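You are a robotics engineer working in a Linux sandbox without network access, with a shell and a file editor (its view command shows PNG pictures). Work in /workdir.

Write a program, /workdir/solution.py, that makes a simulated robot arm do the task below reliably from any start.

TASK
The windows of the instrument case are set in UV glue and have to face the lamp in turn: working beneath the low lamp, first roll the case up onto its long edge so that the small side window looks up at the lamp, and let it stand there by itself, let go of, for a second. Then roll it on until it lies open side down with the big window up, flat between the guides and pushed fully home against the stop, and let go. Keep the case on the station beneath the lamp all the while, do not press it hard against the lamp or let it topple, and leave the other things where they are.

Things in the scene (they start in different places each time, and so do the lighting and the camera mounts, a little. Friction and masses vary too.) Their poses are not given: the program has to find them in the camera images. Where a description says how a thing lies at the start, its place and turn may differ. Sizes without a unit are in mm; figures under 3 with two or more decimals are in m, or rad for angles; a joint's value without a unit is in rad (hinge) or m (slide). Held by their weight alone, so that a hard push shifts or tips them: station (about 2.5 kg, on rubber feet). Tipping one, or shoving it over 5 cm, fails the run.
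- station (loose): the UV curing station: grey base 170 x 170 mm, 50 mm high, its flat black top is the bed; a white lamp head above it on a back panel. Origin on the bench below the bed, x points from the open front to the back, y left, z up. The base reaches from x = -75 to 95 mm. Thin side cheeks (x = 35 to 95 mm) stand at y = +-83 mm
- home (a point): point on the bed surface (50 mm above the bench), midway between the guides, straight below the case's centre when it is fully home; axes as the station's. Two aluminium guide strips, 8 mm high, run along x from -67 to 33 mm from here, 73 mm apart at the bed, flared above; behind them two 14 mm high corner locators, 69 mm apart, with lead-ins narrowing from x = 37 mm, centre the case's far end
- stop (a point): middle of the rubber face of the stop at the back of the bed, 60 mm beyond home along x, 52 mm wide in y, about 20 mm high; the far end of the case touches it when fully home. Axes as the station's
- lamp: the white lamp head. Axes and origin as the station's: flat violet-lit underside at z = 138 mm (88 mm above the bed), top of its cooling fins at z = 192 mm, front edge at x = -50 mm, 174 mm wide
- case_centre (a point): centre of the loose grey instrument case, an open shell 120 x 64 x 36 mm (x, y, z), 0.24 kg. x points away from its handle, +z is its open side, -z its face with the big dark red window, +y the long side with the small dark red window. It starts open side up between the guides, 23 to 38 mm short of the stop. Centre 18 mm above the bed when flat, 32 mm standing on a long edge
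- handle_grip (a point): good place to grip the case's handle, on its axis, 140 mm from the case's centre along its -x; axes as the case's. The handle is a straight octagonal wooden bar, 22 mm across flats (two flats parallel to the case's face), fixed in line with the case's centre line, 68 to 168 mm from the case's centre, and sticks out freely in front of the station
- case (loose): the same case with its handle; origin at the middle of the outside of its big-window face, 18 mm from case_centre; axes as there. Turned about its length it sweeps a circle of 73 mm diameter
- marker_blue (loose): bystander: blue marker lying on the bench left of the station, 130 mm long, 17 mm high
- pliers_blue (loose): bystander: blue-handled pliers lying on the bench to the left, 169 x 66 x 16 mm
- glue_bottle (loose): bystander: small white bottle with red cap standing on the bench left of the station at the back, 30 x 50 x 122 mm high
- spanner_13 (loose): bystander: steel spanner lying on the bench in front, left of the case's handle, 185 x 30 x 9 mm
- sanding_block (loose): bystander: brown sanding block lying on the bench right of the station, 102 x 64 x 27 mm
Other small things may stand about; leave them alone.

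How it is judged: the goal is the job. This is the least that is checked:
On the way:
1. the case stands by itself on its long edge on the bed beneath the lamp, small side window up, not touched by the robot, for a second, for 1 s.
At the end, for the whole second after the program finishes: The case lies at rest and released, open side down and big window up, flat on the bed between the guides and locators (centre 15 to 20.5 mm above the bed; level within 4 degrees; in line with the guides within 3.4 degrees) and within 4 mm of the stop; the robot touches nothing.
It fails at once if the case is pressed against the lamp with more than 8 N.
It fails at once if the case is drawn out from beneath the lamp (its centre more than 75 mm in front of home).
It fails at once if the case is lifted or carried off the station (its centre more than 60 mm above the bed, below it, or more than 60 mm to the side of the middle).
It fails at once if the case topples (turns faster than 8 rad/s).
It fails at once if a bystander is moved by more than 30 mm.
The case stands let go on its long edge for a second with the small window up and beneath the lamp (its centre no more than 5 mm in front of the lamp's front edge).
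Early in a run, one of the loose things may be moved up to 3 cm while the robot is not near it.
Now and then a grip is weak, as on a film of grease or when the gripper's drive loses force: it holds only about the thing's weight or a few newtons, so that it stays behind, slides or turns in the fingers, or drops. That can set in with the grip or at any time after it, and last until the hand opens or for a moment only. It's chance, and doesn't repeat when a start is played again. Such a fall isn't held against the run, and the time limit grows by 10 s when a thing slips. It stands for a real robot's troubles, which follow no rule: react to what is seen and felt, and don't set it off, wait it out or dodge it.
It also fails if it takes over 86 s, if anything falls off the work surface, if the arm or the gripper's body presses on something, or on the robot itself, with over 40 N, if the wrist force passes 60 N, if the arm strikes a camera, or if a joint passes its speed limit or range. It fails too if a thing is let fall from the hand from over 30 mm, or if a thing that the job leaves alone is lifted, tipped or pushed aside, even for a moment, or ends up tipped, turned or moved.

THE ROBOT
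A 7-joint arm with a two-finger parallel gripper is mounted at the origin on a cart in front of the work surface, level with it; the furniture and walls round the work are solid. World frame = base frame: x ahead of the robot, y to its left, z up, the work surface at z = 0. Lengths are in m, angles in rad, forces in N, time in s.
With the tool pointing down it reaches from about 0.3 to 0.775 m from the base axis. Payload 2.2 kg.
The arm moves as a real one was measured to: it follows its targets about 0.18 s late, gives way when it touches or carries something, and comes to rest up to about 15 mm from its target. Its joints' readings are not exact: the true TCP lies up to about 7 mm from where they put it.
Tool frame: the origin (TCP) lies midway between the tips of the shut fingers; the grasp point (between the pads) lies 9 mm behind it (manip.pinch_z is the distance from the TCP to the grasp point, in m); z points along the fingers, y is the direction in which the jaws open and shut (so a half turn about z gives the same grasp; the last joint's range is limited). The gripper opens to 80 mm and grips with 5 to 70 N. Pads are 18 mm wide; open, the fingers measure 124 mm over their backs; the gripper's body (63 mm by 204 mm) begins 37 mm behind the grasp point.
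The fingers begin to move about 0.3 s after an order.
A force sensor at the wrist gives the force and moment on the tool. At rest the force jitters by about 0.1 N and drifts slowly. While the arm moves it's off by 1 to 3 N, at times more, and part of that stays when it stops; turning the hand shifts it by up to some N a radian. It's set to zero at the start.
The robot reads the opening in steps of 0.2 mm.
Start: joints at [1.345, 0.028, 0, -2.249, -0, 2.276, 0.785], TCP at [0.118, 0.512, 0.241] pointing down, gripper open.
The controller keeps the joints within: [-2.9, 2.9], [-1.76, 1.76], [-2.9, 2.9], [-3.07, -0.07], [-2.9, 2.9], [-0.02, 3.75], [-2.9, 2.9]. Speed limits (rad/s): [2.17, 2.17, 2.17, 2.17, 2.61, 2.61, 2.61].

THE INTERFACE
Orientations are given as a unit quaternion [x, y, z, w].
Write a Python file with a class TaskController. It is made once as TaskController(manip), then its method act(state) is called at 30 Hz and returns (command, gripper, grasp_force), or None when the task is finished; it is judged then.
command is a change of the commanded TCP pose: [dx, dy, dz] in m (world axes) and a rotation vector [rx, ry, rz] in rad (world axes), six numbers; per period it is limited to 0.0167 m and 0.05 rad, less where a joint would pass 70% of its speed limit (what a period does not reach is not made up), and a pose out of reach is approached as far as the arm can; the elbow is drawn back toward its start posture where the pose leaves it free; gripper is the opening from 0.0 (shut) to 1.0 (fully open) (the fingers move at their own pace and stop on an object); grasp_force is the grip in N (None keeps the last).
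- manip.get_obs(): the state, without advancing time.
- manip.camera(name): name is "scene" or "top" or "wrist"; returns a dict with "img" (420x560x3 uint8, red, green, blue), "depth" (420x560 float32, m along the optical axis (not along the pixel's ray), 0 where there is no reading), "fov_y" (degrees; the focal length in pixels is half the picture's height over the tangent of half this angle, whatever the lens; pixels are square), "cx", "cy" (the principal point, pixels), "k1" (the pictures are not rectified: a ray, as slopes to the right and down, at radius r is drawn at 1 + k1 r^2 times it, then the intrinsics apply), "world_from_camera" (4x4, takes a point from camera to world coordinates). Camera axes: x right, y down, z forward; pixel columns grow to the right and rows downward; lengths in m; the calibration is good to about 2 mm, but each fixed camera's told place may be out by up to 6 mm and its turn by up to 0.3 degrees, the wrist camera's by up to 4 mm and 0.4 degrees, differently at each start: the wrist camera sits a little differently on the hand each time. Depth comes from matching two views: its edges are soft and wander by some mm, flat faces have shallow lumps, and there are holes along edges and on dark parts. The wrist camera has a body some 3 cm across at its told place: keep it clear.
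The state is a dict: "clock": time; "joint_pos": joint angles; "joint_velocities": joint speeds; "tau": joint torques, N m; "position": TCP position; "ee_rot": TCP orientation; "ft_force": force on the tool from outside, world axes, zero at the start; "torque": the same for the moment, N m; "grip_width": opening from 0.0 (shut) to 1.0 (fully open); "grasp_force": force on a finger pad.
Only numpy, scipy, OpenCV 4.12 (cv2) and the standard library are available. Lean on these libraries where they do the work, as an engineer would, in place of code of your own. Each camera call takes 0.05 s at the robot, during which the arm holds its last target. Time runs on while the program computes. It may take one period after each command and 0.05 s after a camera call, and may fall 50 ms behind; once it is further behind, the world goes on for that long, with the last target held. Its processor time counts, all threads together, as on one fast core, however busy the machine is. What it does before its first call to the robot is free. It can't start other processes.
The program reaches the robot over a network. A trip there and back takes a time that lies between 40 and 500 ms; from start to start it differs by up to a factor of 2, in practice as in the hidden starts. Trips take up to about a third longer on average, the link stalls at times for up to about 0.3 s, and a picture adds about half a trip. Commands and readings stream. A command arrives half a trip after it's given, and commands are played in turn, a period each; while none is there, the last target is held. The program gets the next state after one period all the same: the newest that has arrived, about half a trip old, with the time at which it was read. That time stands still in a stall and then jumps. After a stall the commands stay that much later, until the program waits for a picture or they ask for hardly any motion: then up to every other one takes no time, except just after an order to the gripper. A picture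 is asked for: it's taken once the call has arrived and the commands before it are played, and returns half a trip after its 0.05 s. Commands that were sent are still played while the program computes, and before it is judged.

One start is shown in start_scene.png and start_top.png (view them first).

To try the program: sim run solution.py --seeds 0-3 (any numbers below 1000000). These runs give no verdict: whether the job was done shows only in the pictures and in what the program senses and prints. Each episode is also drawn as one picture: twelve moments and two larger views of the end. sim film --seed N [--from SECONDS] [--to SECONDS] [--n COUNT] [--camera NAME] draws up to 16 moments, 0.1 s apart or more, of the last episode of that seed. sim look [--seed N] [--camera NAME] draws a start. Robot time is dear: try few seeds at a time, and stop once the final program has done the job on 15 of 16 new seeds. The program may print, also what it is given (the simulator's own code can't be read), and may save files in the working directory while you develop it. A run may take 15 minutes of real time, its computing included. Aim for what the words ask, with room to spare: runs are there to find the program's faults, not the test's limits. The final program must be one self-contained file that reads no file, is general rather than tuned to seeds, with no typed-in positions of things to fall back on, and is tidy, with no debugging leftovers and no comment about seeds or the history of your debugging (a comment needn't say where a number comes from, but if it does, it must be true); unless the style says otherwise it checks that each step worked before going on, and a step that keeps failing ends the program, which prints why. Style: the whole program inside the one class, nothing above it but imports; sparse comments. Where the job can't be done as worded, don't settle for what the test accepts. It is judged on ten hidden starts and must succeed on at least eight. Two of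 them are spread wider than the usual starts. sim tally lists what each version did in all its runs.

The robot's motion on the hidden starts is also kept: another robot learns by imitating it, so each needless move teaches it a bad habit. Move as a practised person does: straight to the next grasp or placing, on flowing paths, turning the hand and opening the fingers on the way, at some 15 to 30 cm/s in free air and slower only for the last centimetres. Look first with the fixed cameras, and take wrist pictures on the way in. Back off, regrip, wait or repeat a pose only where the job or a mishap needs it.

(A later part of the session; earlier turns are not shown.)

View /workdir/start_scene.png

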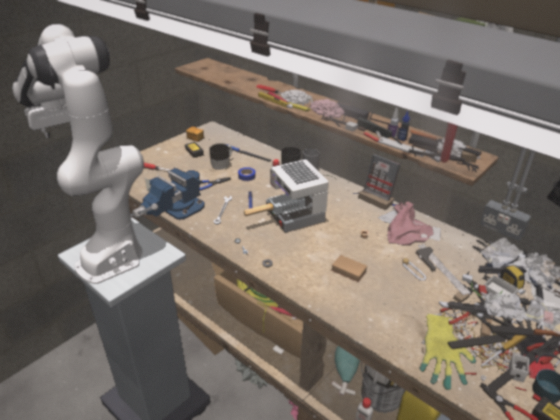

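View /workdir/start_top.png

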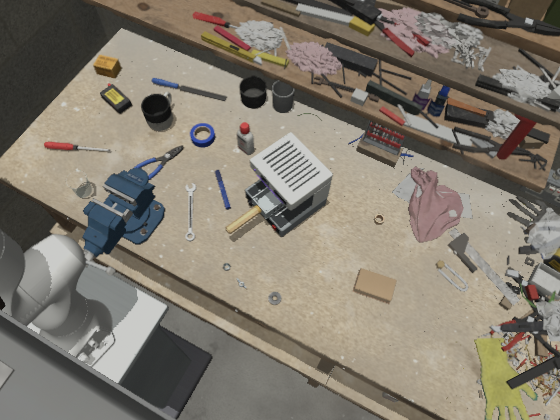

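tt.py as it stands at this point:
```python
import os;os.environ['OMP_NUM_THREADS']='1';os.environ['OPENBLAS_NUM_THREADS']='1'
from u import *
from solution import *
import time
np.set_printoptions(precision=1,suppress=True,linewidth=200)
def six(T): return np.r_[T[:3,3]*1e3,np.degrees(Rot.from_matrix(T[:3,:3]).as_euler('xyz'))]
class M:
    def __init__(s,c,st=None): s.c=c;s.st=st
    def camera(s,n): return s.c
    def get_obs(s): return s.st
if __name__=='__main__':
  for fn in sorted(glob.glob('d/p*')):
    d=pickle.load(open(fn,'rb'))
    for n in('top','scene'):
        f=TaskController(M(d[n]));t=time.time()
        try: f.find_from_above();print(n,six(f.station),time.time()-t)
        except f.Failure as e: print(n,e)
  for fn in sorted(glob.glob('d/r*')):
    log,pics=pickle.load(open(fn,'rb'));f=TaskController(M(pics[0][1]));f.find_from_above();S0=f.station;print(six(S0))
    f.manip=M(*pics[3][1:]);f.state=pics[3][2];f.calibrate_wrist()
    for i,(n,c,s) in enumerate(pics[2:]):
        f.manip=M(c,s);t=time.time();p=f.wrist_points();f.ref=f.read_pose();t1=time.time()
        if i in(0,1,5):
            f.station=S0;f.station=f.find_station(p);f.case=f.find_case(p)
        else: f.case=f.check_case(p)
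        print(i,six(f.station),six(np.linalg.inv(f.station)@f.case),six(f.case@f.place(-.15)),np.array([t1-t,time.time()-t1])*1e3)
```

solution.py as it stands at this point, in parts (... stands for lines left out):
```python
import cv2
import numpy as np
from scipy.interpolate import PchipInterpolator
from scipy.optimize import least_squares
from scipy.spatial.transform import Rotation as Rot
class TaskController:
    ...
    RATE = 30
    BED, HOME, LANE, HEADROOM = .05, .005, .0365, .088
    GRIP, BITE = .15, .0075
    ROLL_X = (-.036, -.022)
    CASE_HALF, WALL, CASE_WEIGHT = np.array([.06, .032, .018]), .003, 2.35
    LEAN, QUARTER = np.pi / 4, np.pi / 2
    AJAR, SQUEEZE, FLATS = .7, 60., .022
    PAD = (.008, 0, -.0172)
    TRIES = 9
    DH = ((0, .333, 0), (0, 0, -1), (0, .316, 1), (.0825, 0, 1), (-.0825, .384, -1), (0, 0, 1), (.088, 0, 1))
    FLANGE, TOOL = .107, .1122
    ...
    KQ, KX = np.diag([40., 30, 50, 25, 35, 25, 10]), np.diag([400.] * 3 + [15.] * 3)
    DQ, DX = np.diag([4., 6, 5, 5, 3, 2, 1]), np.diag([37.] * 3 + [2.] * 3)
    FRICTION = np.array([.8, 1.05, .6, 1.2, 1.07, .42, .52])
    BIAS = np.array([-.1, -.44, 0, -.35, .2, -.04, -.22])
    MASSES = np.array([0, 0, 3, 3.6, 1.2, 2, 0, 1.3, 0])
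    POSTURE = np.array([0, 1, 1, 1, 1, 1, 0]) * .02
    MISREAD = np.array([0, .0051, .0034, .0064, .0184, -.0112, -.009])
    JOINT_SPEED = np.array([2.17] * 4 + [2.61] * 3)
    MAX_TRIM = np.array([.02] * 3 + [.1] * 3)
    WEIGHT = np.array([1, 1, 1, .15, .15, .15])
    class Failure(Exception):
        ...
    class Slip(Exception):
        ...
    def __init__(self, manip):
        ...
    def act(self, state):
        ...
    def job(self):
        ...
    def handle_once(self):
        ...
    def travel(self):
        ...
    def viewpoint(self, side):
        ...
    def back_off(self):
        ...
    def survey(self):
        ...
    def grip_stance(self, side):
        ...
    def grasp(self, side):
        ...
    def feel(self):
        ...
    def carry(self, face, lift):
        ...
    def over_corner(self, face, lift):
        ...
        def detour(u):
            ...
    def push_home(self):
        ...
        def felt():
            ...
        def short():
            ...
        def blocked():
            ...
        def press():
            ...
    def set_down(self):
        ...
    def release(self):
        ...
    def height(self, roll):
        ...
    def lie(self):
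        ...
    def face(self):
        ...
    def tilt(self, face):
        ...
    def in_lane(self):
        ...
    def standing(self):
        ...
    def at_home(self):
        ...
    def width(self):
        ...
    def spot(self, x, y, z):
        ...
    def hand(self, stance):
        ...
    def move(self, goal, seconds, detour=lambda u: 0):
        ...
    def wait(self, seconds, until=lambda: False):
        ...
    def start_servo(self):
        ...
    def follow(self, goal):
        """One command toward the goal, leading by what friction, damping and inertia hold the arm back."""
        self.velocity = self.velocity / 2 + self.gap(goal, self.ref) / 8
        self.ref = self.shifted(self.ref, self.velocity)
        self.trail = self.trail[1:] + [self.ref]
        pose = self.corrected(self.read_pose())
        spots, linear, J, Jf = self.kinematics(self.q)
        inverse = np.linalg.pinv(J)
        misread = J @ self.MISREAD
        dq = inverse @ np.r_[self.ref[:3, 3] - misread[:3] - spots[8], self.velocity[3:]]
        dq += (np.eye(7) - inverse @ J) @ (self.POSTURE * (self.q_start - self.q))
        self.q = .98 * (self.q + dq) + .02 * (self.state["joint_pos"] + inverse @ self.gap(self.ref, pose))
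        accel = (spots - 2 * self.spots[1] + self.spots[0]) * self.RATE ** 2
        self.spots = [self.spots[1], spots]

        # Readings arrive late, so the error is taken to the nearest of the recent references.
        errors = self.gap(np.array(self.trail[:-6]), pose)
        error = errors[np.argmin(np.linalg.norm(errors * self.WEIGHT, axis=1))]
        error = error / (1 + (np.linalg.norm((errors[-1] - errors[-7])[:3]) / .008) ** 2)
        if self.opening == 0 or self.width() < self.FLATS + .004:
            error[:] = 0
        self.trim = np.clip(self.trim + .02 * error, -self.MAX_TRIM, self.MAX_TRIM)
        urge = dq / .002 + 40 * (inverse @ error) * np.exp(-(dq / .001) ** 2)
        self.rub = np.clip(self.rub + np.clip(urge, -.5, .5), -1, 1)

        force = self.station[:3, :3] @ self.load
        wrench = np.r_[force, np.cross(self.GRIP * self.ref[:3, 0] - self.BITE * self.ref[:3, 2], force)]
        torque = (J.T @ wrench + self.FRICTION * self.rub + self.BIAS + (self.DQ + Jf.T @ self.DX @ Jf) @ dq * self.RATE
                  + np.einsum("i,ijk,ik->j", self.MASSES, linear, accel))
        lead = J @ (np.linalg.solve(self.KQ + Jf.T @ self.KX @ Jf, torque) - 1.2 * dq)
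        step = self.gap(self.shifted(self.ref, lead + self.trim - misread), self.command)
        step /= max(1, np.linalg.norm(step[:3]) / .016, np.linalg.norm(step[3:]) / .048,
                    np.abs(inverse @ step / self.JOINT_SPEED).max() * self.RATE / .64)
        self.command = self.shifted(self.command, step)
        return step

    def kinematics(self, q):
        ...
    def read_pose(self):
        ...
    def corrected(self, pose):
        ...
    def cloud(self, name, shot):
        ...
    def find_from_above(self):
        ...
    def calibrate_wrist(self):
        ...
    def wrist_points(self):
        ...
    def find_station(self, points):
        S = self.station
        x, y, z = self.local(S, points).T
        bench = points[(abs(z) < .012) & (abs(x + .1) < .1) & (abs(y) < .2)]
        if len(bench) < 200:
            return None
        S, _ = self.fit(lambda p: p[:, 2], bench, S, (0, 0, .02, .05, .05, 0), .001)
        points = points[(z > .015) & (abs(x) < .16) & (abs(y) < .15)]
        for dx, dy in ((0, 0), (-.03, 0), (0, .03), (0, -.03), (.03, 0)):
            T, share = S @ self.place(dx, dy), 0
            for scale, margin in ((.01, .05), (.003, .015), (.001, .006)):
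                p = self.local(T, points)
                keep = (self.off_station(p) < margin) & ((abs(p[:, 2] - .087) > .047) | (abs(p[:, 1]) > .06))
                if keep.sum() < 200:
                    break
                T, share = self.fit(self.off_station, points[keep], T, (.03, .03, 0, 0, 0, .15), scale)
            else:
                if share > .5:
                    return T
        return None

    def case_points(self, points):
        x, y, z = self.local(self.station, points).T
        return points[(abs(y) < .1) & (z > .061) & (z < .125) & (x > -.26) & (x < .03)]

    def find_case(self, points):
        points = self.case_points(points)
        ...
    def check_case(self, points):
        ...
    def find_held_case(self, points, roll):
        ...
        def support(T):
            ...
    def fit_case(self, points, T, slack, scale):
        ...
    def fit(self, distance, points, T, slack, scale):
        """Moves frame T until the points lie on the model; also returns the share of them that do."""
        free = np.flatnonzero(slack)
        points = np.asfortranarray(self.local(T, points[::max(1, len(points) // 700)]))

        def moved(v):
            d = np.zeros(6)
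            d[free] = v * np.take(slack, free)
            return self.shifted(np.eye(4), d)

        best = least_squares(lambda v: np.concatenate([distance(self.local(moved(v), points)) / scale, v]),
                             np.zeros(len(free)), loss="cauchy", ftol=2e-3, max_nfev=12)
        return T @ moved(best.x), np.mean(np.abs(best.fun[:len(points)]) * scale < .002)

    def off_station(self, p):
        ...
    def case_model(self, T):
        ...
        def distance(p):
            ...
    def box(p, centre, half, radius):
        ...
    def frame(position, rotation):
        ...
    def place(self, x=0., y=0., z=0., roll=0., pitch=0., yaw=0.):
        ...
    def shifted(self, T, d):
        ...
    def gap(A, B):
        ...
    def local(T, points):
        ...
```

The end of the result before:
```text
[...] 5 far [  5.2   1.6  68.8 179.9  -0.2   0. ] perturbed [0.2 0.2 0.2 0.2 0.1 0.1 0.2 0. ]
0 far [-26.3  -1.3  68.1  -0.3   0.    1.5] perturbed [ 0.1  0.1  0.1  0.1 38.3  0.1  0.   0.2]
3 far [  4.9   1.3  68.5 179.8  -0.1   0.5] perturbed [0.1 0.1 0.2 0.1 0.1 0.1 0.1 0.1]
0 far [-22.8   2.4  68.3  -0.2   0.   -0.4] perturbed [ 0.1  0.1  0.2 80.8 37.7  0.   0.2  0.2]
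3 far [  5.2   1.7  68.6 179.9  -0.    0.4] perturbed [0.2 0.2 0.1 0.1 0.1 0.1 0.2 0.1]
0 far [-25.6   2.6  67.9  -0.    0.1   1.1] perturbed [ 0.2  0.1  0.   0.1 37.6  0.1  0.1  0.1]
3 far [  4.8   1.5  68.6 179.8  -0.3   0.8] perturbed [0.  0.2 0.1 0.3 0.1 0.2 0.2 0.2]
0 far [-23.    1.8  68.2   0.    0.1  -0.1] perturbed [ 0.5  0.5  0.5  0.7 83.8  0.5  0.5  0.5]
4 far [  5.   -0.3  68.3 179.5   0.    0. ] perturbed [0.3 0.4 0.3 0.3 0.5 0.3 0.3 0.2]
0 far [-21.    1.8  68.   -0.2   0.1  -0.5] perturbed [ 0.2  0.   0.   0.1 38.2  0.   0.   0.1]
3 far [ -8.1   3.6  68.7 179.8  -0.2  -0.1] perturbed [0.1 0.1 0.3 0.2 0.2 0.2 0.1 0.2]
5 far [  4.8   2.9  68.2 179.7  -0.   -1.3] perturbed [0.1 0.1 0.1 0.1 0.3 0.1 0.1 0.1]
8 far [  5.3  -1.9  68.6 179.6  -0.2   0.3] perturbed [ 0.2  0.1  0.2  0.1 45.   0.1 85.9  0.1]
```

```bash
cd /workdir; python3 - <<'E'
exec(open('ed.py').read())
block("        for dx, dy in ((0, 0)","    def case_points",'''
        def around(T, margin):
            p = self.local(T, points)
            beside_case = (abs(p[:, 2] - .087) > .047) | (abs(p[:, 1]) > .06)
            return points[beside_case & (self.off_station(p) < margin)]

        found = []
        for dx, dy in ((0, 0), (-.03, 0), (0, .03), (0, -.03), (.03, 0)):
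            T = S @ self.place(dx, dy)
            for scale, margin in ((.01, .05), (.003, .015), (.001, .006)):
                T, _ = self.fit(self.off_station, around(T, margin), T, (.03, .03, 0, 0, 0, .15), scale)
            off = np.abs(self.off_station(self.local(T, around(T, .05))))
            found.append((np.sum(off < .002) / max(len(off), 500), T))
            if found[-1][0] > .85:
                break
        share, T = max(found, key=lambda f: f[0])
        return T if share > .65 else None

''')
rep("        free = np.flatnonzero(slack)\n","        if len(points) < 100:\n            return T, 0.\n        free = np.flatnonzero(slack)\n")
save()
E
sed 's/        share, T = max(found/        print("SH",[round(f[0],2) for f in found]);share, T = max(found/' solution.py > sol_dbg.py; sed 's/from solution/from sol_dbg/' tt.py > tt2.py; sed 's/from tt /from tt2 /' to.py > to2.py; python3 to2.py 6 > o.txt; grep far o.txt | cut -d p -f2- | sort | tail -5;grep -c far o.txt; grep SH o.txt | sed 's/np.float64//g' | sort | uniq -c | sort -k2 | awk 'NR%2==0' | head -50
```

```text
erturbed [0.2 0.3 0.3 0.5 0.5 0.4 0.2 0.1]
erturbed [0.3 0.1 0.2 0.1 0.2 0.5 0.3 0.3]
erturbed [0.3 0.4 0.3 0.3 0.5 0.3 0.3 0.2]
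erturbed [0.5 0.5 0.5 0.7 0.6 0.5 0.5 0.5]
erturbed [0.5 0.5 0.5 0.7 0.6 0.5 0.5 0.5]
35
      1 SH [(0.46), (0.46), (0.46), (0.96)]
      1 SH [(0.47), (0.84), (0.47), (0.47), (0.84)]
      1 SH [(0.48), (0.48), (0.9)]
      1 SH [(0.49), (0.49), (0.49), (0.99)]
      1 SH [(0.5), (0.49), (0.5), (0.5), (0.98)]
      2 SH [(0.5), (0.5), (0.5), (0.99)]
      1 SH [(0.52), (0.52), (0.52), (0.52), (0.97)]
      2 SH [(0.54), (0.54), (0.9)]
      2 SH [(0.57), (0.57), (0.57), (0.57), (0.94)]
      1 SH [(0.58), (0.58), (0.97)]
      1 SH [(0.83), (0.46), (0.83), (0.83), (0.83)]
      1 SH [(0.87)]
      4 SH [(0.89)]
      8 SH [(0.91)]
     12 SH [(0.93)]
     19 SH [(0.95)]
     51 SH [(0.97)]
     34 SH [(0.99)]
```

```bash
cd /workdir; sed -i 's/found\[-1\]\[0\] > .85/found[-1][0] > .8/; s/T if share > .65/T if share > .7/' solution.py; sed -n 1,330p solution.py; awk 'length>125' solution.py
```

```text
import cv2
import numpy as np
from scipy.interpolate import PchipInterpolator
from scipy.optimize import least_squares
from scipy.spatial.transform import Rotation as Rot


class TaskController:
    """Rolls the case by its handle in two quarter turns and pushes it home.

    A stance is (x, y, z, yaw, lean, back, pitch): a point on the handle's axis, the axis' heading,
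    and the hand's lean about that axis, its distance back from it and its forward pitch.
    """

    RATE = 30
    BED, HOME, LANE, HEADROOM = .05, .005, .0365, .088
    GRIP, BITE = .15, .0075
    ROLL_X = (-.036, -.022)
    CASE_HALF, WALL, CASE_WEIGHT = np.array([.06, .032, .018]), .003, 2.35
    LEAN, QUARTER = np.pi / 4, np.pi / 2
    AJAR, SQUEEZE, FLATS = .7, 60., .022
    PAD = (.008, 0, -.0172)
    TRIES = 9

    DH = ((0, .333, 0), (0, 0, -1), (0, .316, 1), (.0825, 0, 1), (-.0825, .384, -1), (0, 0, 1), (.088, 0, 1))
    FLANGE, TOOL = .107, .1122
    # The arm's servo and joint reading offsets, as identified from recorded motions and wrist pictures.
    KQ, KX = np.diag([40., 30, 50, 25, 35, 25, 10]), np.diag([400.] * 3 + [15.] * 3)
    DQ, DX = np.diag([4., 6, 5, 5, 3, 2, 1]), np.diag([37.] * 3 + [2.] * 3)
    FRICTION = np.array([.8, 1.05, .6, 1.2, 1.07, .42, .52])
    BIAS = np.array([-.1, -.44, 0, -.35, .2, -.04, -.22])
    MASSES = np.array([0, 0, 3, 3.6, 1.2, 2, 0, 1.3, 0])
    POSTURE = np.array([0, 1, 1, 1, 1, 1, 0]) * .02
    MISREAD = np.array([0, .0051, .0034, .0064, .0184, -.0112, -.009])
    JOINT_SPEED = np.array([2.17] * 4 + [2.61] * 3)
    MAX_TRIM = np.array([.02] * 3 + [.1] * 3)
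    WEIGHT = np.array([1, 1, 1, .15, .15, .15])

    class Failure(Exception):
        pass

    class Slip(Exception):
        pass

    def __init__(self, manip):
        self.manip = manip
        self.rays = {}
        self.mount = np.zeros(3)
        self.opening = 1.
        self.force, self.load = np.zeros(3), np.zeros(3)
        self.stood = False
        self.steps = self.job()

    def act(self, state):
        self.state = state
        self.force += .4 * (state["ft_force"] - self.force)
        try:
            next(self.steps)
        except StopIteration:
            return None
        except self.Failure as why:
            print("Stopped:", why)
            return None
        return self.follow(self.hand(self.stance)), self.opening, self.SQUEEZE

    # The job

    def job(self):
        self.start_servo()
        self.calibrate_wrist()
        self.find_from_above()
        yield from self.travel()
        yield from self.survey()
        for _ in range(self.TRIES):
            if (yield from self.handle_once()):
                continue
            yield from self.back_off()
            yield from self.survey()
            if self.stood and self.at_home():
                print("Done: the case stood on its edge and now lies home, big window up.")
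                return
        raise self.Failure(f"the case is still not in place after {self.TRIES} grips")

    def handle_once(self):
        """One grip, from closing to opening. True if the next one can follow without a look from afar."""
        face = self.face()
        way = int(np.sign((2 if self.stood or self.standing() else 1) - face))
        side = -way or 1
        if not (yield from self.grasp(side)):
            return False
        pushed = False
        try:
            in_locators = self.lie()[0] > self.ROLL_X[1] + .007
            if not self.in_lane():
                yield from self.carry(face, .012)
            elif in_locators if way else face != 2:
                yield from self.carry(face, .001)
            if side * self.stance[4] > self.LEAN - .1:
                if way:
                    yield from self.carry(face + way, .001)
                if self.stood and face + way == 2:
                    yield from self.push_home()
                    pushed = True
        except self.Slip:
            print("The grip gave way; setting the case down to take hold again.")
            if not (yield from self.set_down()):
                return False
        yield from self.release()
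        return not pushed

    def travel(self):
        goal = self.viewpoint(-1)
        middle = self.hand((self.stance + goal) / 2)[:2, 3]
        arc = np.r_[middle * max(0, .45 / np.linalg.norm(middle) - 1), .03, np.zeros(4)]
        length = np.linalg.norm(self.gap(self.hand(goal), self.ref)[:3]) + np.linalg.norm(arc) / 2
        yield from self.move(goal, .7 + length / .3, lambda u: arc * 4 * u * (1 - u))

    def viewpoint(self, side):
        return np.r_[self.spot(-.185, 0, .068), side * .68, .17, .33]

    def back_off(self):
        self.opening = self.AJAR
        self.load = np.zeros(3)
        goal = self.viewpoint(1 if self.stance[4] > 0 else -1)
        goal[5:] = .11, .38
        # The hand draws back before it rises, which keeps the wrist camera away from the lamp.
        late = np.eye(7)[5] * (self.stance[5] - goal[5])
        yield from self.move(goal, 1., lambda u: late * u * (1 - u))

    def survey(self):
        yield from self.wait(.1)
        for _ in range(3):
            points = self.wrist_points()
            station, case = self.find_station(points), None
            if station is not None:
                self.station = station
                case = self.find_case(points)
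            if case is not None:
                self.case = case
                return
            yield from self.move(self.viewpoint(1 if self.stance[4] > 0 else -1), .8)
            yield from self.wait(.2)
        raise self.Failure("the wrist camera cannot make out the station and the case")

    def grip_stance(self, side):
        tilt = self.tilt(self.face())
        if abs(tilt) < .06:
            # A little short of the flats when the case lies low: the hand's corner then clears things on the bench.
            lean = side * (self.LEAN - .026 * (self.face() % 2 == 0))
        else:
            lean = tilt + (side * self.LEAN if side * tilt < 0 else 0)
        heading = np.arctan2(self.case[1, 0], self.case[0, 0])
        return np.r_[self.case[:3, 3] - self.GRIP * self.case[:3, 0], heading, lean, 0, 0]

    def grasp(self, side):
        self.opening = self.AJAR
        goal = self.grip_stance(side)
        if self.stance[5] > .01:
            goal[5:] = .015, .12
        else:
            goal[4] += np.clip(self.stance[4] - goal[4], -.07, .07)
        span = np.abs(goal - self.stance)
        yield from self.move(goal, max(.4 + span[5] / .22, .6 + span[4] / 1.1))
        yield from self.wait(.1)
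        case = self.check_case(self.wrist_points())
        if case is None:
            print("The handle is not where it was expected; looking again.")
            return False
        self.case = case
        if self.in_lane():
            self.station[2, 3] += np.clip(self.lie()[2] - self.height(self.face() * self.QUARTER), -.002, .002)
        if self.standing() and not self.stood:
            yield from self.wait(self.let_go + 1.3 - self.state["clock"])
            self.stood = True
        for u in self.move(self.grip_stance(side), .45):
            if u > .5:
                self.opening = 0.
            yield
        yield from self.wait(2.5, lambda: self.width() < self.FLATS + .0025 and self.state["grasp_force"] > .5)
        yield from self.wait(.07)
        self.held_lean = self.stance[4]
        miss = np.linalg.norm(self.gap(self.ref, self.corrected(self.read_pose()))[:3])
        if abs(self.width() - self.FLATS) < .0015 and miss < .006:
            return True
        print(f"The fingers missed the handle's flats (opening {self.width() * 1e3:.1f} mm); trying again.")
        yield from self.release()
        return False

    def feel(self):
        if self.state["grasp_force"] < self.SQUEEZE / 2 or abs(self.width() - self.FLATS) > .0015:
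            raise self.Slip

    def carry(self, face, lift):
        """Turns the held case onto a face, midway between the guides and clear of the locators."""
        x = np.clip(self.lie()[0], *self.ROLL_X)
        turn = -self.tilt(face)
        goal = np.r_[self.spot(x - self.GRIP, 0, self.height(face * self.QUARTER)), 0, 0, 0]
        goal[4] = self.LEAN * np.clip(round((self.stance[4] + turn) / self.LEAN), -1, 1)
        load = np.array([0, .4 * turn, min(1, .7 + 25 * lift) * self.CASE_WEIGHT])
        for u in self.move(goal, 2.2 if abs(turn) > 1 else 1.4, self.over_corner(face, lift)):
            self.load = load * min(1, 30 * u, .3 + 12 * (1 - u))
            self.feel()
            yield
        self.case = self.station @ self.place(x, 0, self.height(face * self.QUARTER), face * self.QUARTER)
        self.held_lean = self.stance[4]

    def over_corner(self, face, lift):
        end = face * self.QUARTER
        start = end + self.tilt(face)

        def detour(u):
            height = self.height(start + (end - start) * u)
            rise = min(lift, (self.HEADROOM - 2 * (height - self.BED)) / 2) * min(1, 5 * u, 5 - 5 * u)
            return np.eye(7)[2] * (height + rise - (1 - u) * self.height(start) - u * self.height(end))

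        return detour

    def push_home(self):
        """Slides the case to the stop. If a corner catches on a locator, eases off and steers away from it."""
        goal = np.r_[self.spot(self.HOME + .001 - self.GRIP, 0, self.height(0)), self.LEAN, 0, 0]
        free = self.force.copy()

        def felt():
            return (self.force - free) @ self.station[:3, :3]

        def short():
            return (goal[:3] - self.corrected(self.read_pose())[:3, 3]) @ self.station[:3, 0]

        def blocked():
            speed = self.kinematics(self.state["joint_pos"])[2][:3] @ self.state["joint_velocities"]
            return felt()[0] < -3 and speed @ self.station[:3, 0] < .01

        def press():
            for u in self.move(goal, .7 + 20 * short()):
                self.load = np.array([min(.8, 10 * u), 0, .3 * self.CASE_WEIGHT])
                yield
            for _ in range(25):
                self.load[0] = min(self.load[0] + .4, 4.5)
                yield

        for _ in range(3):
            for _ in press():
                self.feel()
                yield
                if blocked() or short() < -.005:
                    break
            if short() < .005:
                return
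            print("The case caught on a locator; steering off it.")
            goal[:4] += np.sign(felt()[1]) * np.r_[.001 * self.station[:3, 1], .012]
            self.load[0] = 0
            yield from self.move(goal - np.r_[(short() + .003) * self.station[:3, 0], np.zeros(4)], .5)
            yield from self.wait(.6, lambda: felt()[0] > -1.5)

    def set_down(self):
        """After a slip: sees how the case now sits in the fingers and lowers it onto a face. False if it is lost."""
        self.load = np.zeros(3)
        expected = self.lie()[3] + self.stance[4] - self.held_lean
        case = None
        if self.width() > self.FLATS - .003:
            yield from self.wait(.1)
            case = self.find_held_case(self.wrist_points(), expected)
        if case is None or self.width() < self.FLATS - .003:
            return False
        self.case = case
        roll = self.lie()[3]
        below = int(np.floor(roll / self.QUARTER))
        falls_on = self.height(roll + .01) < self.height(roll)
        for face in (below + falls_on, below + 1 - falls_on):
            turn = -self.tilt(face)
            if abs(self.stance[4] + turn) < self.LEAN + .1:
                break
        x, y = self.lie()[:2]
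        goal = self.stance.copy()
        goal[2] = self.spot(x - self.GRIP, y, self.height(face * self.QUARTER))[2]
        goal[4] = np.clip(goal[4] + turn, -self.LEAN, self.LEAN)
        for _ in self.move(goal, .4 + 1.2 * abs(turn), self.over_corner(face, 0)):
            if self.width() < self.FLATS - .003:
                return False
            yield
        self.case = self.station @ self.place(x, y, self.height(face * self.QUARTER), face * self.QUARTER, 0, self.lie()[5])
        return True

    def release(self):
        self.load = np.zeros(3)
        self.opening = self.AJAR
        if not (yield from self.wait(2.5, lambda: self.width() > self.FLATS + .005)):
            raise self.Failure("the fingers do not open")
        self.let_go = self.state["clock"]

    # The case's state

    def height(self, roll):
        return self.BED + .032 * abs(np.sin(roll)) + .018 * abs(np.cos(roll))

    def lie(self):
        T = np.linalg.inv(self.station) @ self.case
        return np.r_[T[:3, 3], Rot.from_matrix(T[:3, :3]).as_euler("xyz")]

    def face(self):
        return round(self.lie()[3] / self.QUARTER) % 4

    def tilt(self, face):
        return (self.lie()[3] - face * self.QUARTER + np.pi) % (2 * np.pi) - np.pi

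    def in_lane(self):
        _, y, z, _, _, yaw = self.lie()
        face = self.face()
        reach = abs(y) + abs(yaw) * self.CASE_HALF[0] + self.CASE_HALF[1 + face % 2]
        return reach < self.LANE + .005 and abs(self.tilt(face)) < .06 and z < self.height(face * self.QUARTER) + .004

    def standing(self):
        x, _, z, roll, _, _ = self.lie()
        return x > -.048 and abs(z - self.height(self.QUARTER)) < .006 and abs(roll - self.QUARTER) < .1

    def at_home(self):
        x, y, z, _, pitch, yaw = self.lie()
        flat = abs(z - self.height(0)) < .0025 and np.hypot(self.tilt(2), pitch) < .05
        return flat and x > self.HOME - .0025 and abs(y) < .006 and abs(yaw) < .052

    def width(self):
        return self.state["grip_width"] * .08

    # Motion

    def spot(self, x, y, z):
        return np.r_[(self.station @ (x, y, z, 1))[:3], np.arctan2(self.station[1, 0], self.station[0, 0])]

    def hand(self, stance):
        x, y, z, yaw, lean, back, pitch = stance
```

```bash
cd /workdir; python3 - <<'E'
exec(open('ed.py').read())
rep('''        yield from self.wait(2.5, lambda: self.width() < self.FLATS + .0025 and self.state["grasp_force"] > .5)
        yield from self.wait(.07)
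''','''        yield from self.wait(2., lambda: self.width() < self.FLATS + .002)
        shut = self.state["clock"]
        yield from self.wait(1., lambda: self.state["clock"] > shut + .08)
''')
block("        if abs(tilt) < .06:\n","        heading =",'''        if abs(tilt) > .06 and side * tilt < 0:
            lean = tilt + side * self.LEAN
        elif abs(tilt) > .06 and self.lie()[0] < -.015:
            lean = tilt
        else:
            # A little short of the flats when the case lies low: the hand's corner then clears things on the bench.
            lean = side * (self.LEAN - .026 * (self.face() % 2 == 0))
''')
rep("    # The arm's servo and joint reading offsets, as identified from recorded motions and wrist pictures.\n","    # A model of the arm's servo and joint reading offsets, matched to recorded motions and wrist pictures.\n")
rep("    WEIGHT = np","    POSE_SCALE = np");rep("errors * self.WEIGHT","errors * self.POSE_SCALE")
rep("            elif in_locators if way else face != 2:","            elif (way and in_locators) or (not way and face != 2):")
rep("        self.stood = False\n        self.steps","        self.stood = False\n        self.state = self.station = self.case = None\n        self.steps")
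save()
E
sed -n '330,$p' solution.py; sim run solution.py --seeds 100-107
```

```text
    def spot(self, x, y, z):
        return np.r_[(self.station @ (x, y, z, 1))[:3], np.arctan2(self.station[1, 0], self.station[0, 0])]

    def hand(self, stance):
        x, y, z, yaw, lean, back, pitch = stance
        return self.place(x, y, z, np.pi + lean, 0, yaw) @ self.place(z=self.BITE - back, pitch=pitch)

    def move(self, goal, seconds, detour=lambda u: 0):
        """Eases along a stance path, more slowly where a joint would turn too fast; yields the progress."""
        start, q = self.stance, self.q
        marks = np.linspace(0, 1, 17)
        poses = [self.hand(start + (goal - start) * u + detour(u)) for u in marks]
        need = []
        for before, after in zip(poses, poses[1:]):
            dq = np.linalg.pinv(self.kinematics(q)[2]) @ self.gap(after, before)
            q = q + dq
            need.append(np.abs(dq / self.JOINT_SPEED).max() / .52)
        ramp = min(.7, seconds / 2)
        times = np.r_[0, np.cumsum((np.array(need) ** 4 + ((seconds - ramp) / len(need)) ** 4) ** .25)]
        t = np.arange(.5 / self.RATE, times[-1] + ramp, 1 / self.RATE)
        pace = 1 - np.cos(np.pi * np.minimum(1, np.minimum(t, t[::-1]) / ramp))
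        for u in PchipInterpolator(times / times[-1], marks)(np.cumsum(pace) / pace.sum()):
            self.stance = start + (goal - start) * u + detour(u)
            yield u

    def wait(self, seconds, until=lambda: False):
        for _ in range(round(seconds * self.RATE)):
            if until():
                return True
            yield
        return until()

    def start_servo(self):
        self.q = self.q_start = self.state["joint_pos"].copy()
        self.ref = self.corrected(self.read_pose())
        self.command = self.read_pose()
        self.stance = np.r_[self.ref[:3, 3] + (0, 0, self.BITE), np.arctan2(self.ref[1, 0], self.ref[0, 0]), 0, 0, 0]
        self.trail = [self.ref] * 20
        self.spots = [self.kinematics(self.q)[0]] * 2
        self.velocity, self.trim, self.rub = np.zeros(6), np.zeros(6), np.zeros(7)
        self.let_go = self.state["clock"]

    def follow(self, goal):
        """One command toward the goal, leading by what friction, damping and inertia hold the arm back."""
        self.velocity = self.velocity / 2 + self.gap(goal, self.ref) / 8
        self.ref = self.shifted(self.ref, self.velocity)
        self.trail = self.trail[1:] + [self.ref]
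        pose = self.corrected(self.read_pose())
        spots, linear, J, Jf = self.kinematics(self.q)
        inverse = np.linalg.pinv(J)
        misread = J @ self.MISREAD
        dq = inverse @ np.r_[self.ref[:3, 3] - misread[:3] - spots[8], self.velocity[3:]]
        dq += (np.eye(7) - inverse @ J) @ (self.POSTURE * (self.q_start - self.q))
        self.q = .98 * (self.q + dq) + .02 * (self.state["joint_pos"] + inverse @ self.gap(self.ref, pose))
        accel = (spots - 2 * self.spots[1] + self.spots[0]) * self.RATE ** 2
        self.spots = [self.spots[1], spots]

        # Readings arrive late, so the error is taken to the nearest of the recent references.
        errors = self.gap(np.array(self.trail[:-6]), pose)
        error = errors[np.argmin(np.linalg.norm(errors * self.POSE_SCALE, axis=1))]
        error = error / (1 + (np.linalg.norm((errors[-1] - errors[-7])[:3]) / .008) ** 2)
        if self.opening == 0 or self.width() < self.FLATS + .004:
            error[:] = 0
        self.trim = np.clip(self.trim + .02 * error, -self.MAX_TRIM, self.MAX_TRIM)
        urge = dq / .002 + 40 * (inverse @ error) * np.exp(-(dq / .001) ** 2)
        self.rub = np.clip(self.rub + np.clip(urge, -.5, .5), -1, 1)

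        force = self.station[:3, :3] @ self.load
        wrench = np.r_[force, np.cross(self.GRIP * self.ref[:3, 0] - self.BITE * self.ref[:3, 2], force)]
        torque = (J.T @ wrench + self.FRICTION * self.rub + self.BIAS + (self.DQ + Jf.T @ self.DX @ Jf) @ dq * self.RATE
                  + np.einsum("i,ijk,ik->j", self.MASSES, linear, accel))
        lead = J @ (np.linalg.solve(self.KQ + Jf.T @ self.KX @ Jf, torque) - 1.2 * dq)
        step = self.gap(self.shifted(self.ref, lead + self.trim - misread), self.command)
        step /= max(1, np.linalg.norm(step[:3]) / .016, np.linalg.norm(step[3:]) / .048,
                    np.abs(inverse @ step / self.JOINT_SPEED).max() * self.RATE / .64)
        self.command = self.shifted(self.command, step)
        return step

    def kinematics(self, q):
        T, axes, spots = np.eye(4), [], []
        for (a, d, twist), angle in zip(self.DH, q):
            c, s, flat = np.cos(angle), np.sin(angle), 1 - abs(twist)
            T = T @ [[c, -s, 0, a], [s * flat, c * flat, -twist, -d * twist],
                     [s * twist, c * twist, flat, d * flat], [0, 0, 0, 1]]
            axes.append(T[:3, 2])
            spots.append(T[:3, 3])
        spots = np.array(spots + [T[:3, 3] + T[:3, 2] * reach for reach in (self.FLANGE, self.FLANGE + self.TOOL)])
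        linear = np.cross(axes, spots[:, None] - spots[:7]) * np.tri(9, 7)[..., None]
        return spots, linear, np.hstack([linear[8], axes]).T, np.hstack([linear[7], axes]).T

    def read_pose(self):
        return self.frame(self.state["position"], Rot.from_quat(self.state["ee_rot"]).as_matrix())

    def corrected(self, pose):
        return self.shifted(pose, self.kinematics(self.state["joint_pos"])[2] @ self.MISREAD)

    # Vision

    def cloud(self, name, shot):
        depth = shot["depth"].astype(np.float32)
        focal = depth.shape[0] / 2 / np.tan(np.radians(shot["fov_y"]) / 2)
        if name not in self.rays:
            ray = drawn = (np.dstack(np.indices(depth.shape)[::-1]) - (shot["cx"], shot["cy"])).astype(np.float32) / focal
            for _ in range(2):
                ray = drawn / (1 + shot["k1"] * (ray[..., :1] ** 2 + ray[..., 1:] ** 2))
            self.rays[name] = np.dstack([ray, np.ones_like(depth)]).astype(np.float32)
        spread = cv2.morphologyEx(depth, cv2.MORPH_GRADIENT, np.ones((3, 3), np.uint8))
        solid = (depth > 0) & (spread < 9 * depth / focal)
        return cv2.transform(self.rays[name] * depth[..., None], shot["world_from_camera"][:3]), solid

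    def find_from_above(self):
        for name in ("top", "scene", "top", "top"):
            shot = self.manip.camera(name)
            points, solid = self.cloud(name, shot)
            x, y, z = points.transpose(2, 0, 1)
            near = solid & (x > .25) & (np.hypot(x, y) < .9)
            z -= np.median(z[near & (abs(z) < .03)])
            high = near & (abs(z - .187) < .022)
            lid = cv2.morphologyEx(high.astype(np.uint8), cv2.MORPH_CLOSE, np.ones((3, 3)))
            _, labels, stats, _ = cv2.connectedComponentsWithStats(lid)
            low = points[near & (abs(z - .07) < .025)]
            found = []
            for label in 1 + np.flatnonzero(stats[1:, cv2.CC_STAT_AREA] > 400):
                centre, size, angle = cv2.minAreaRect(points[(labels == label) & high][:, :2].copy())
                if not (.11 < min(size) < .18 and .14 < max(size) < .21):
                    continue
                for yaw in np.radians(angle) + np.arange(4) * self.QUARTER:
                    p = self.local(self.place(*centre, yaw=yaw), low)
                    bar = low[(abs(p[:, 0] + .175) < .055) & (abs(p[:, 1]) < .035)]
                    if len(bar) > 30 and np.cos(yaw - np.arctan2(centre[1], centre[0])) > .5:
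                        dx, dy = centre - np.median(bar[:, :2], axis=0)
                        found.append((len(bar), self.place(*centre, yaw=np.arctan2(dy, dx)) @ self.place(-.014)))
            if found:
                self.station = max(found, key=lambda f: f[0])[1]
                return
        raise self.Failure("the fixed cameras do not show the station with the case's handle")

    def calibrate_wrist(self):
        """Finds the wrist camera's told place on the hand, and its offset from where it sees the open fingers' pads."""
        shot = self.manip.camera("wrist")
        self.camera_to_hand = np.linalg.inv(shot["world_from_camera"]) @ self.read_pose()
        points, solid = self.cloud("wrist", shot)
        x, y, z = self.local(self.read_pose(), points[solid & (shot["depth"] < .15)]).T
        near = (abs(x) < .02) & (abs(z + .012) < .013) & (abs(abs(y) - .045) < .015)
        left, right = y[near & (y > 0)], y[near & (y < 0)]
        if min(len(left), len(right)) > 150:
            middle = (np.percentile(left, 2) + np.percentile(right, 98)) / 2
            pads = near & (abs(abs(y - middle) - .043) < .002)
            seen = np.percentile(x[pads], 85), middle, np.percentile(z[pads], 15)
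            self.mount = np.clip(np.subtract(self.PAD, seen), -.006, .006)

    def wrist_points(self):
        shot = self.manip.camera("wrist")
        self.state = self.manip.get_obs()
        read = shot["world_from_camera"] @ self.camera_to_hand
        points, solid = self.cloud("wrist", shot)
        points = self.local(read, points[::2, ::2][solid[::2, ::2]]) + self.mount
        x, y, z = points.T
        points = points[(z > .008) | (abs(x) > .025) | (abs(y) < self.width() / 2 - .006)]
        self.eye = shot["world_from_camera"][:3, 3]
        return self.local(np.linalg.inv(self.corrected(read)), points)

    def find_station(self, points):
        S = self.station
        x, y, z = self.local(S, points).T
        bench = points[(abs(z) < .012) & (abs(x + .1) < .1) & (abs(y) < .2)]
        if len(bench) < 200:
            return None
        S, _ = self.fit(lambda p: p[:, 2], bench, S, (0, 0, .02, .05, .05, 0), .001)
        points = points[(z > .015) & (abs(x) < .16) & (abs(y) < .15)]

        def around(T, margin):
            p = self.local(T, points)
            beside_case = (abs(p[:, 2] - .087) > .047) | (abs(p[:, 1]) > .06)
            return points[beside_case & (self.off_station(p) < margin)]

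        found = []
        for dx, dy in ((0, 0), (-.03, 0), (0, .03), (0, -.03), (.03, 0)):
            T = S @ self.place(dx, dy)
            for scale, margin in ((.01, .05), (.003, .015), (.001, .006)):
                T, _ = self.fit(self.off_station, around(T, margin), T, (.03, .03, 0, 0, 0, .15), scale)
            off = np.abs(self.off_station(self.local(T, around(T, .05))))
            found.append((np.sum(off < .002) / max(len(off), 500), T))
            if found[-1][0] > .8:
                break
        share, T = max(found, key=lambda f: f[0])
        return T if share > .7 else None

    def case_points(self, points):
        x, y, z = self.local(self.station, points).T
        return points[(abs(y) < .1) & (z > .061) & (z < .125) & (x > -.26) & (x < .03)]

    def find_case(self, points):
        points = self.case_points(points)
        if len(points) < 300:
            return None
        p = self.local(self.station, points)
        bar = p[p[:, 0] < np.percentile(p[:, 0], .5) + .08]
        x, y, z = np.percentile(bar[:, 0], .5) + .168, np.median(bar[:, 1]), np.percentile(bar[:, 2], 90) - .011
        slack = (.01, .01, .01, .3, .05, .1)
        case, _ = max((self.fit_case(points[::2], self.station @ self.place(x, y, z, roll), slack, .004)
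                       for roll in (0, self.QUARTER)), key=lambda f: f[1])
        case, share = self.fit_case(points, case, slack, .001)
        if share < .8:
            return None
        # The box looks the same after half a turn: the camera sees into it only through the open side.
        p = self.local(case, points)
        facing = np.sign(self.local(case, self.eye)[2])
        level = facing * p[(abs(p[:, 0]) < .054) & (abs(p[:, 1]) < .0305), 2]
        is_open = np.sum(level < .012) > np.sum(level > .015)
        return case if is_open == (facing > 0) else case @ self.place(roll=np.pi)

    def check_case(self, points):
        points = self.case_points(points)
        if len(points) < 300:
            return None
        case, _ = self.fit_case(points, self.case, (.002, .01, .01, .03, .03, .05), .003)
        case, share = self.fit_case(points, case, (.001, .003, .003, .02, .02, .02), .001)
        shift = (case - self.case) @ (-self.GRIP, 0, 0, 1)
        return case if share > .8 and np.linalg.norm(shift) < .012 and abs(shift[2]) < .006 else None

    def find_held_case(self, points, roll):
        points = self.case_points(points)
        if len(points) < 300:
            return None
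        case = self.place(*self.stance[:3], roll, 0, self.stance[3]) @ self.place(self.GRIP)
        case, _ = self.fit_case(points, case, (.005, .02, .02, .001, .1, .1), .003)
        p = self.local(case, points)
        shell = points[(p[:, 0] > -.063) & (np.hypot(p[:, 1], p[:, 2]) > .015) & (np.hypot(p[:, 1], p[:, 2]) < .039)]

        def support(T):
            return np.exp(-(self.case_model(T)(self.local(T, shell)) / .001) ** 2).sum()

        turns = sorted(np.arange(-1.55, 1.56, .05), key=abs)
        return max((case @ self.place(roll=turn) for turn in turns), key=support)

    def fit_case(self, points, T, slack, scale):
        return self.fit(self.case_model(T), points, T, slack, scale)

    def fit(self, distance, points, T, slack, scale):
        """Moves frame T until the points lie on the model; also returns the share of them that do."""
        if len(points) < 100:
            return T, 0.
        free = np.flatnonzero(slack)
        points = np.asfortranarray(self.local(T, points[::max(1, len(points) // 700)]))

        def moved(v):
            d = np.zeros(6)
            d[free] = v * np.take(slack, free)
            return self.shifted(np.eye(4), d)

        best = least_squares(lambda v: np.concatenate([distance(self.local(moved(v), points)) / scale, v]),
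                             np.zeros(len(free)), loss="cauchy", ftol=2e-3, max_nfev=12)
        return T @ moved(best.x), np.mean(np.abs(best.fun[:len(points)]) * scale < .002)

    def off_station(self, p):
        base = self.box(p, (.01, 0, 0), (.085, .085, .0455), .005)
        bed = self.box(p, (.009, 0, 0), (.08, .075, self.BED), .001)
        lamp = self.box(p, (.0225, 0, .158), (.0725, .087, .021), .006)
        return np.minimum.reduce([base, bed, lamp])

    def case_model(self, T):
        """Distance from the case's surface, with the walls that face away from the camera seen from inside."""
        eye = self.local(T, self.eye)
        low = -self.CASE_HALF + self.WALL * (eye > -self.CASE_HALF)
        high = self.CASE_HALF - self.WALL * (eye < self.CASE_HALF)

        def distance(p):
            y, z = np.abs(p[:, 1]), np.abs(p[:, 2])
            bar = np.maximum(np.maximum(y, z), (y + z) * np.sqrt(.5)) - self.FLATS / 2
            return np.minimum(self.box(p, (high + low) / 2, (high - low) / 2, .002),
                              np.maximum(bar, np.abs(p[:, 0] + .114) - .054))

        return distance

    # Geometry

    @staticmethod
    def box(p, centre, half, radius):
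        d = [np.abs(p[:, i] - centre[i]) - half[i] + radius for i in range(3)]
        outside = np.sqrt(sum(np.maximum(side, 0) ** 2 for side in d))
        return outside + np.minimum(np.maximum.reduce(d), 0) - radius

    @staticmethod
    def frame(position, rotation):
        T = np.eye(4)
        T[:3, :3], T[:3, 3] = rotation, position
        return T

    def place(self, x=0., y=0., z=0., roll=0., pitch=0., yaw=0.):
        return self.frame((x, y, z), Rot.from_euler("xyz", (roll, pitch, yaw)).as_matrix())

    def shifted(self, T, d):
        return self.frame(T[:3, 3] + d[:3], cv2.Rodrigues(d[3:])[0] @ T[:3, :3])

    @staticmethod
    def gap(A, B):
        return np.concatenate([A[..., :3, 3] - B[:3, 3], Rot.from_matrix(A[..., :3, :3] @ B[:3, :3].T).as_rotvec()], -1)

    @staticmethod
    def local(T, points):
        return (points - T[:3, 3]) @ T[:3, :3]
seed 100: ran (22.41 s)
  peaks (forces smoothed over 0.04 s; joint_speed as a share of its limit): {'wrist_N': 5.02, 'joint_speed': 0.53}
  printed:
    Done: the case stood on its edge and now lies home, big window up.
seed 101: ran (22.6 s)
  peaks (forces smoothed over 0.04 s; joint_speed as a share of its limit): {'wrist_N': 4.84, 'joint_speed': 0.53}
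  printed:
    Done: the case stood on its edge and now lies home, big window up.
seed 102: ran (23.52 s)
  peaks (forces smoothed over 0.04 s; joint_speed as a share of its limit): {'wrist_N': 5.04, 'joint_speed': 0.56}
  printed:
    Done: the case stood on its edge and now lies home, big window up.
seed 103: ran (23.08 s)
  peaks (forces smoothed over 0.04 s; joint_speed as a share of its limit): {'wrist_N': 5.18, 'joint_speed': 0.55}
  printed:
    Done: the case stood on its edge and now lies home, big window up.
seed 104: ran (22.32 s)
  peaks (forces smoothed over 0.04 s; joint_speed as a share of its limit): {'wrist_N': 4.85, 'joint_speed': 0.53}
  printed:
    Done: the case stood on its edge and now lies home, big window up.
seed 105: ran (22.77 s)
  peaks (forces smoothed over 0.04 s; joint_speed as a share of its limit): {'wrist_N': 4.85, 'joint_speed': 0.55}
  printed:
    Done: the case stood on its edge and now lies home, big window up.
seed 106: ran (21.63 s)
  peaks (forces smoothed over 0.04 s; joint_speed as a share of its limit): {'wrist_N': 4.92, 'joint_speed': 0.5}
  printed:
    Done: the case stood on its edge and now lies home, big window up.
seed 107: ran (31.62 s)
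  peaks (forces smoothed over 0.04 s; joint_speed as a share of its limit): {'wrist_N': 8.89, 'joint_speed': 0.51}
  printed:
    The case caught on a locator; steering off it.
    The case caught on a locator; steering off it.
    The case caught on a locator; steering off it.
    The case caught on a locator; steering off it.
    Done: the case stood on its edge and now lies home, big window up.
seed 100 drawn, picture: /workdir/pics/film_37_100.png
seed 101 drawn, picture: /workdir/pics/film_37_101.png
seed 102 drawn, picture: /workdir/pics/film_37_102.png
seed 103 drawn, picture: /workdir/pics/film_37_103.png
seed 104 drawn, picture: /workdir/pics/film_37_104.png
seed 105 drawn, picture: /workdir/pics/film_37_105.png
seed 106 drawn, picture: /workdir/pics/film_37_106.png
seed 107 drawn, picture: /workdir/pics/film_37_107.png
8 run
```

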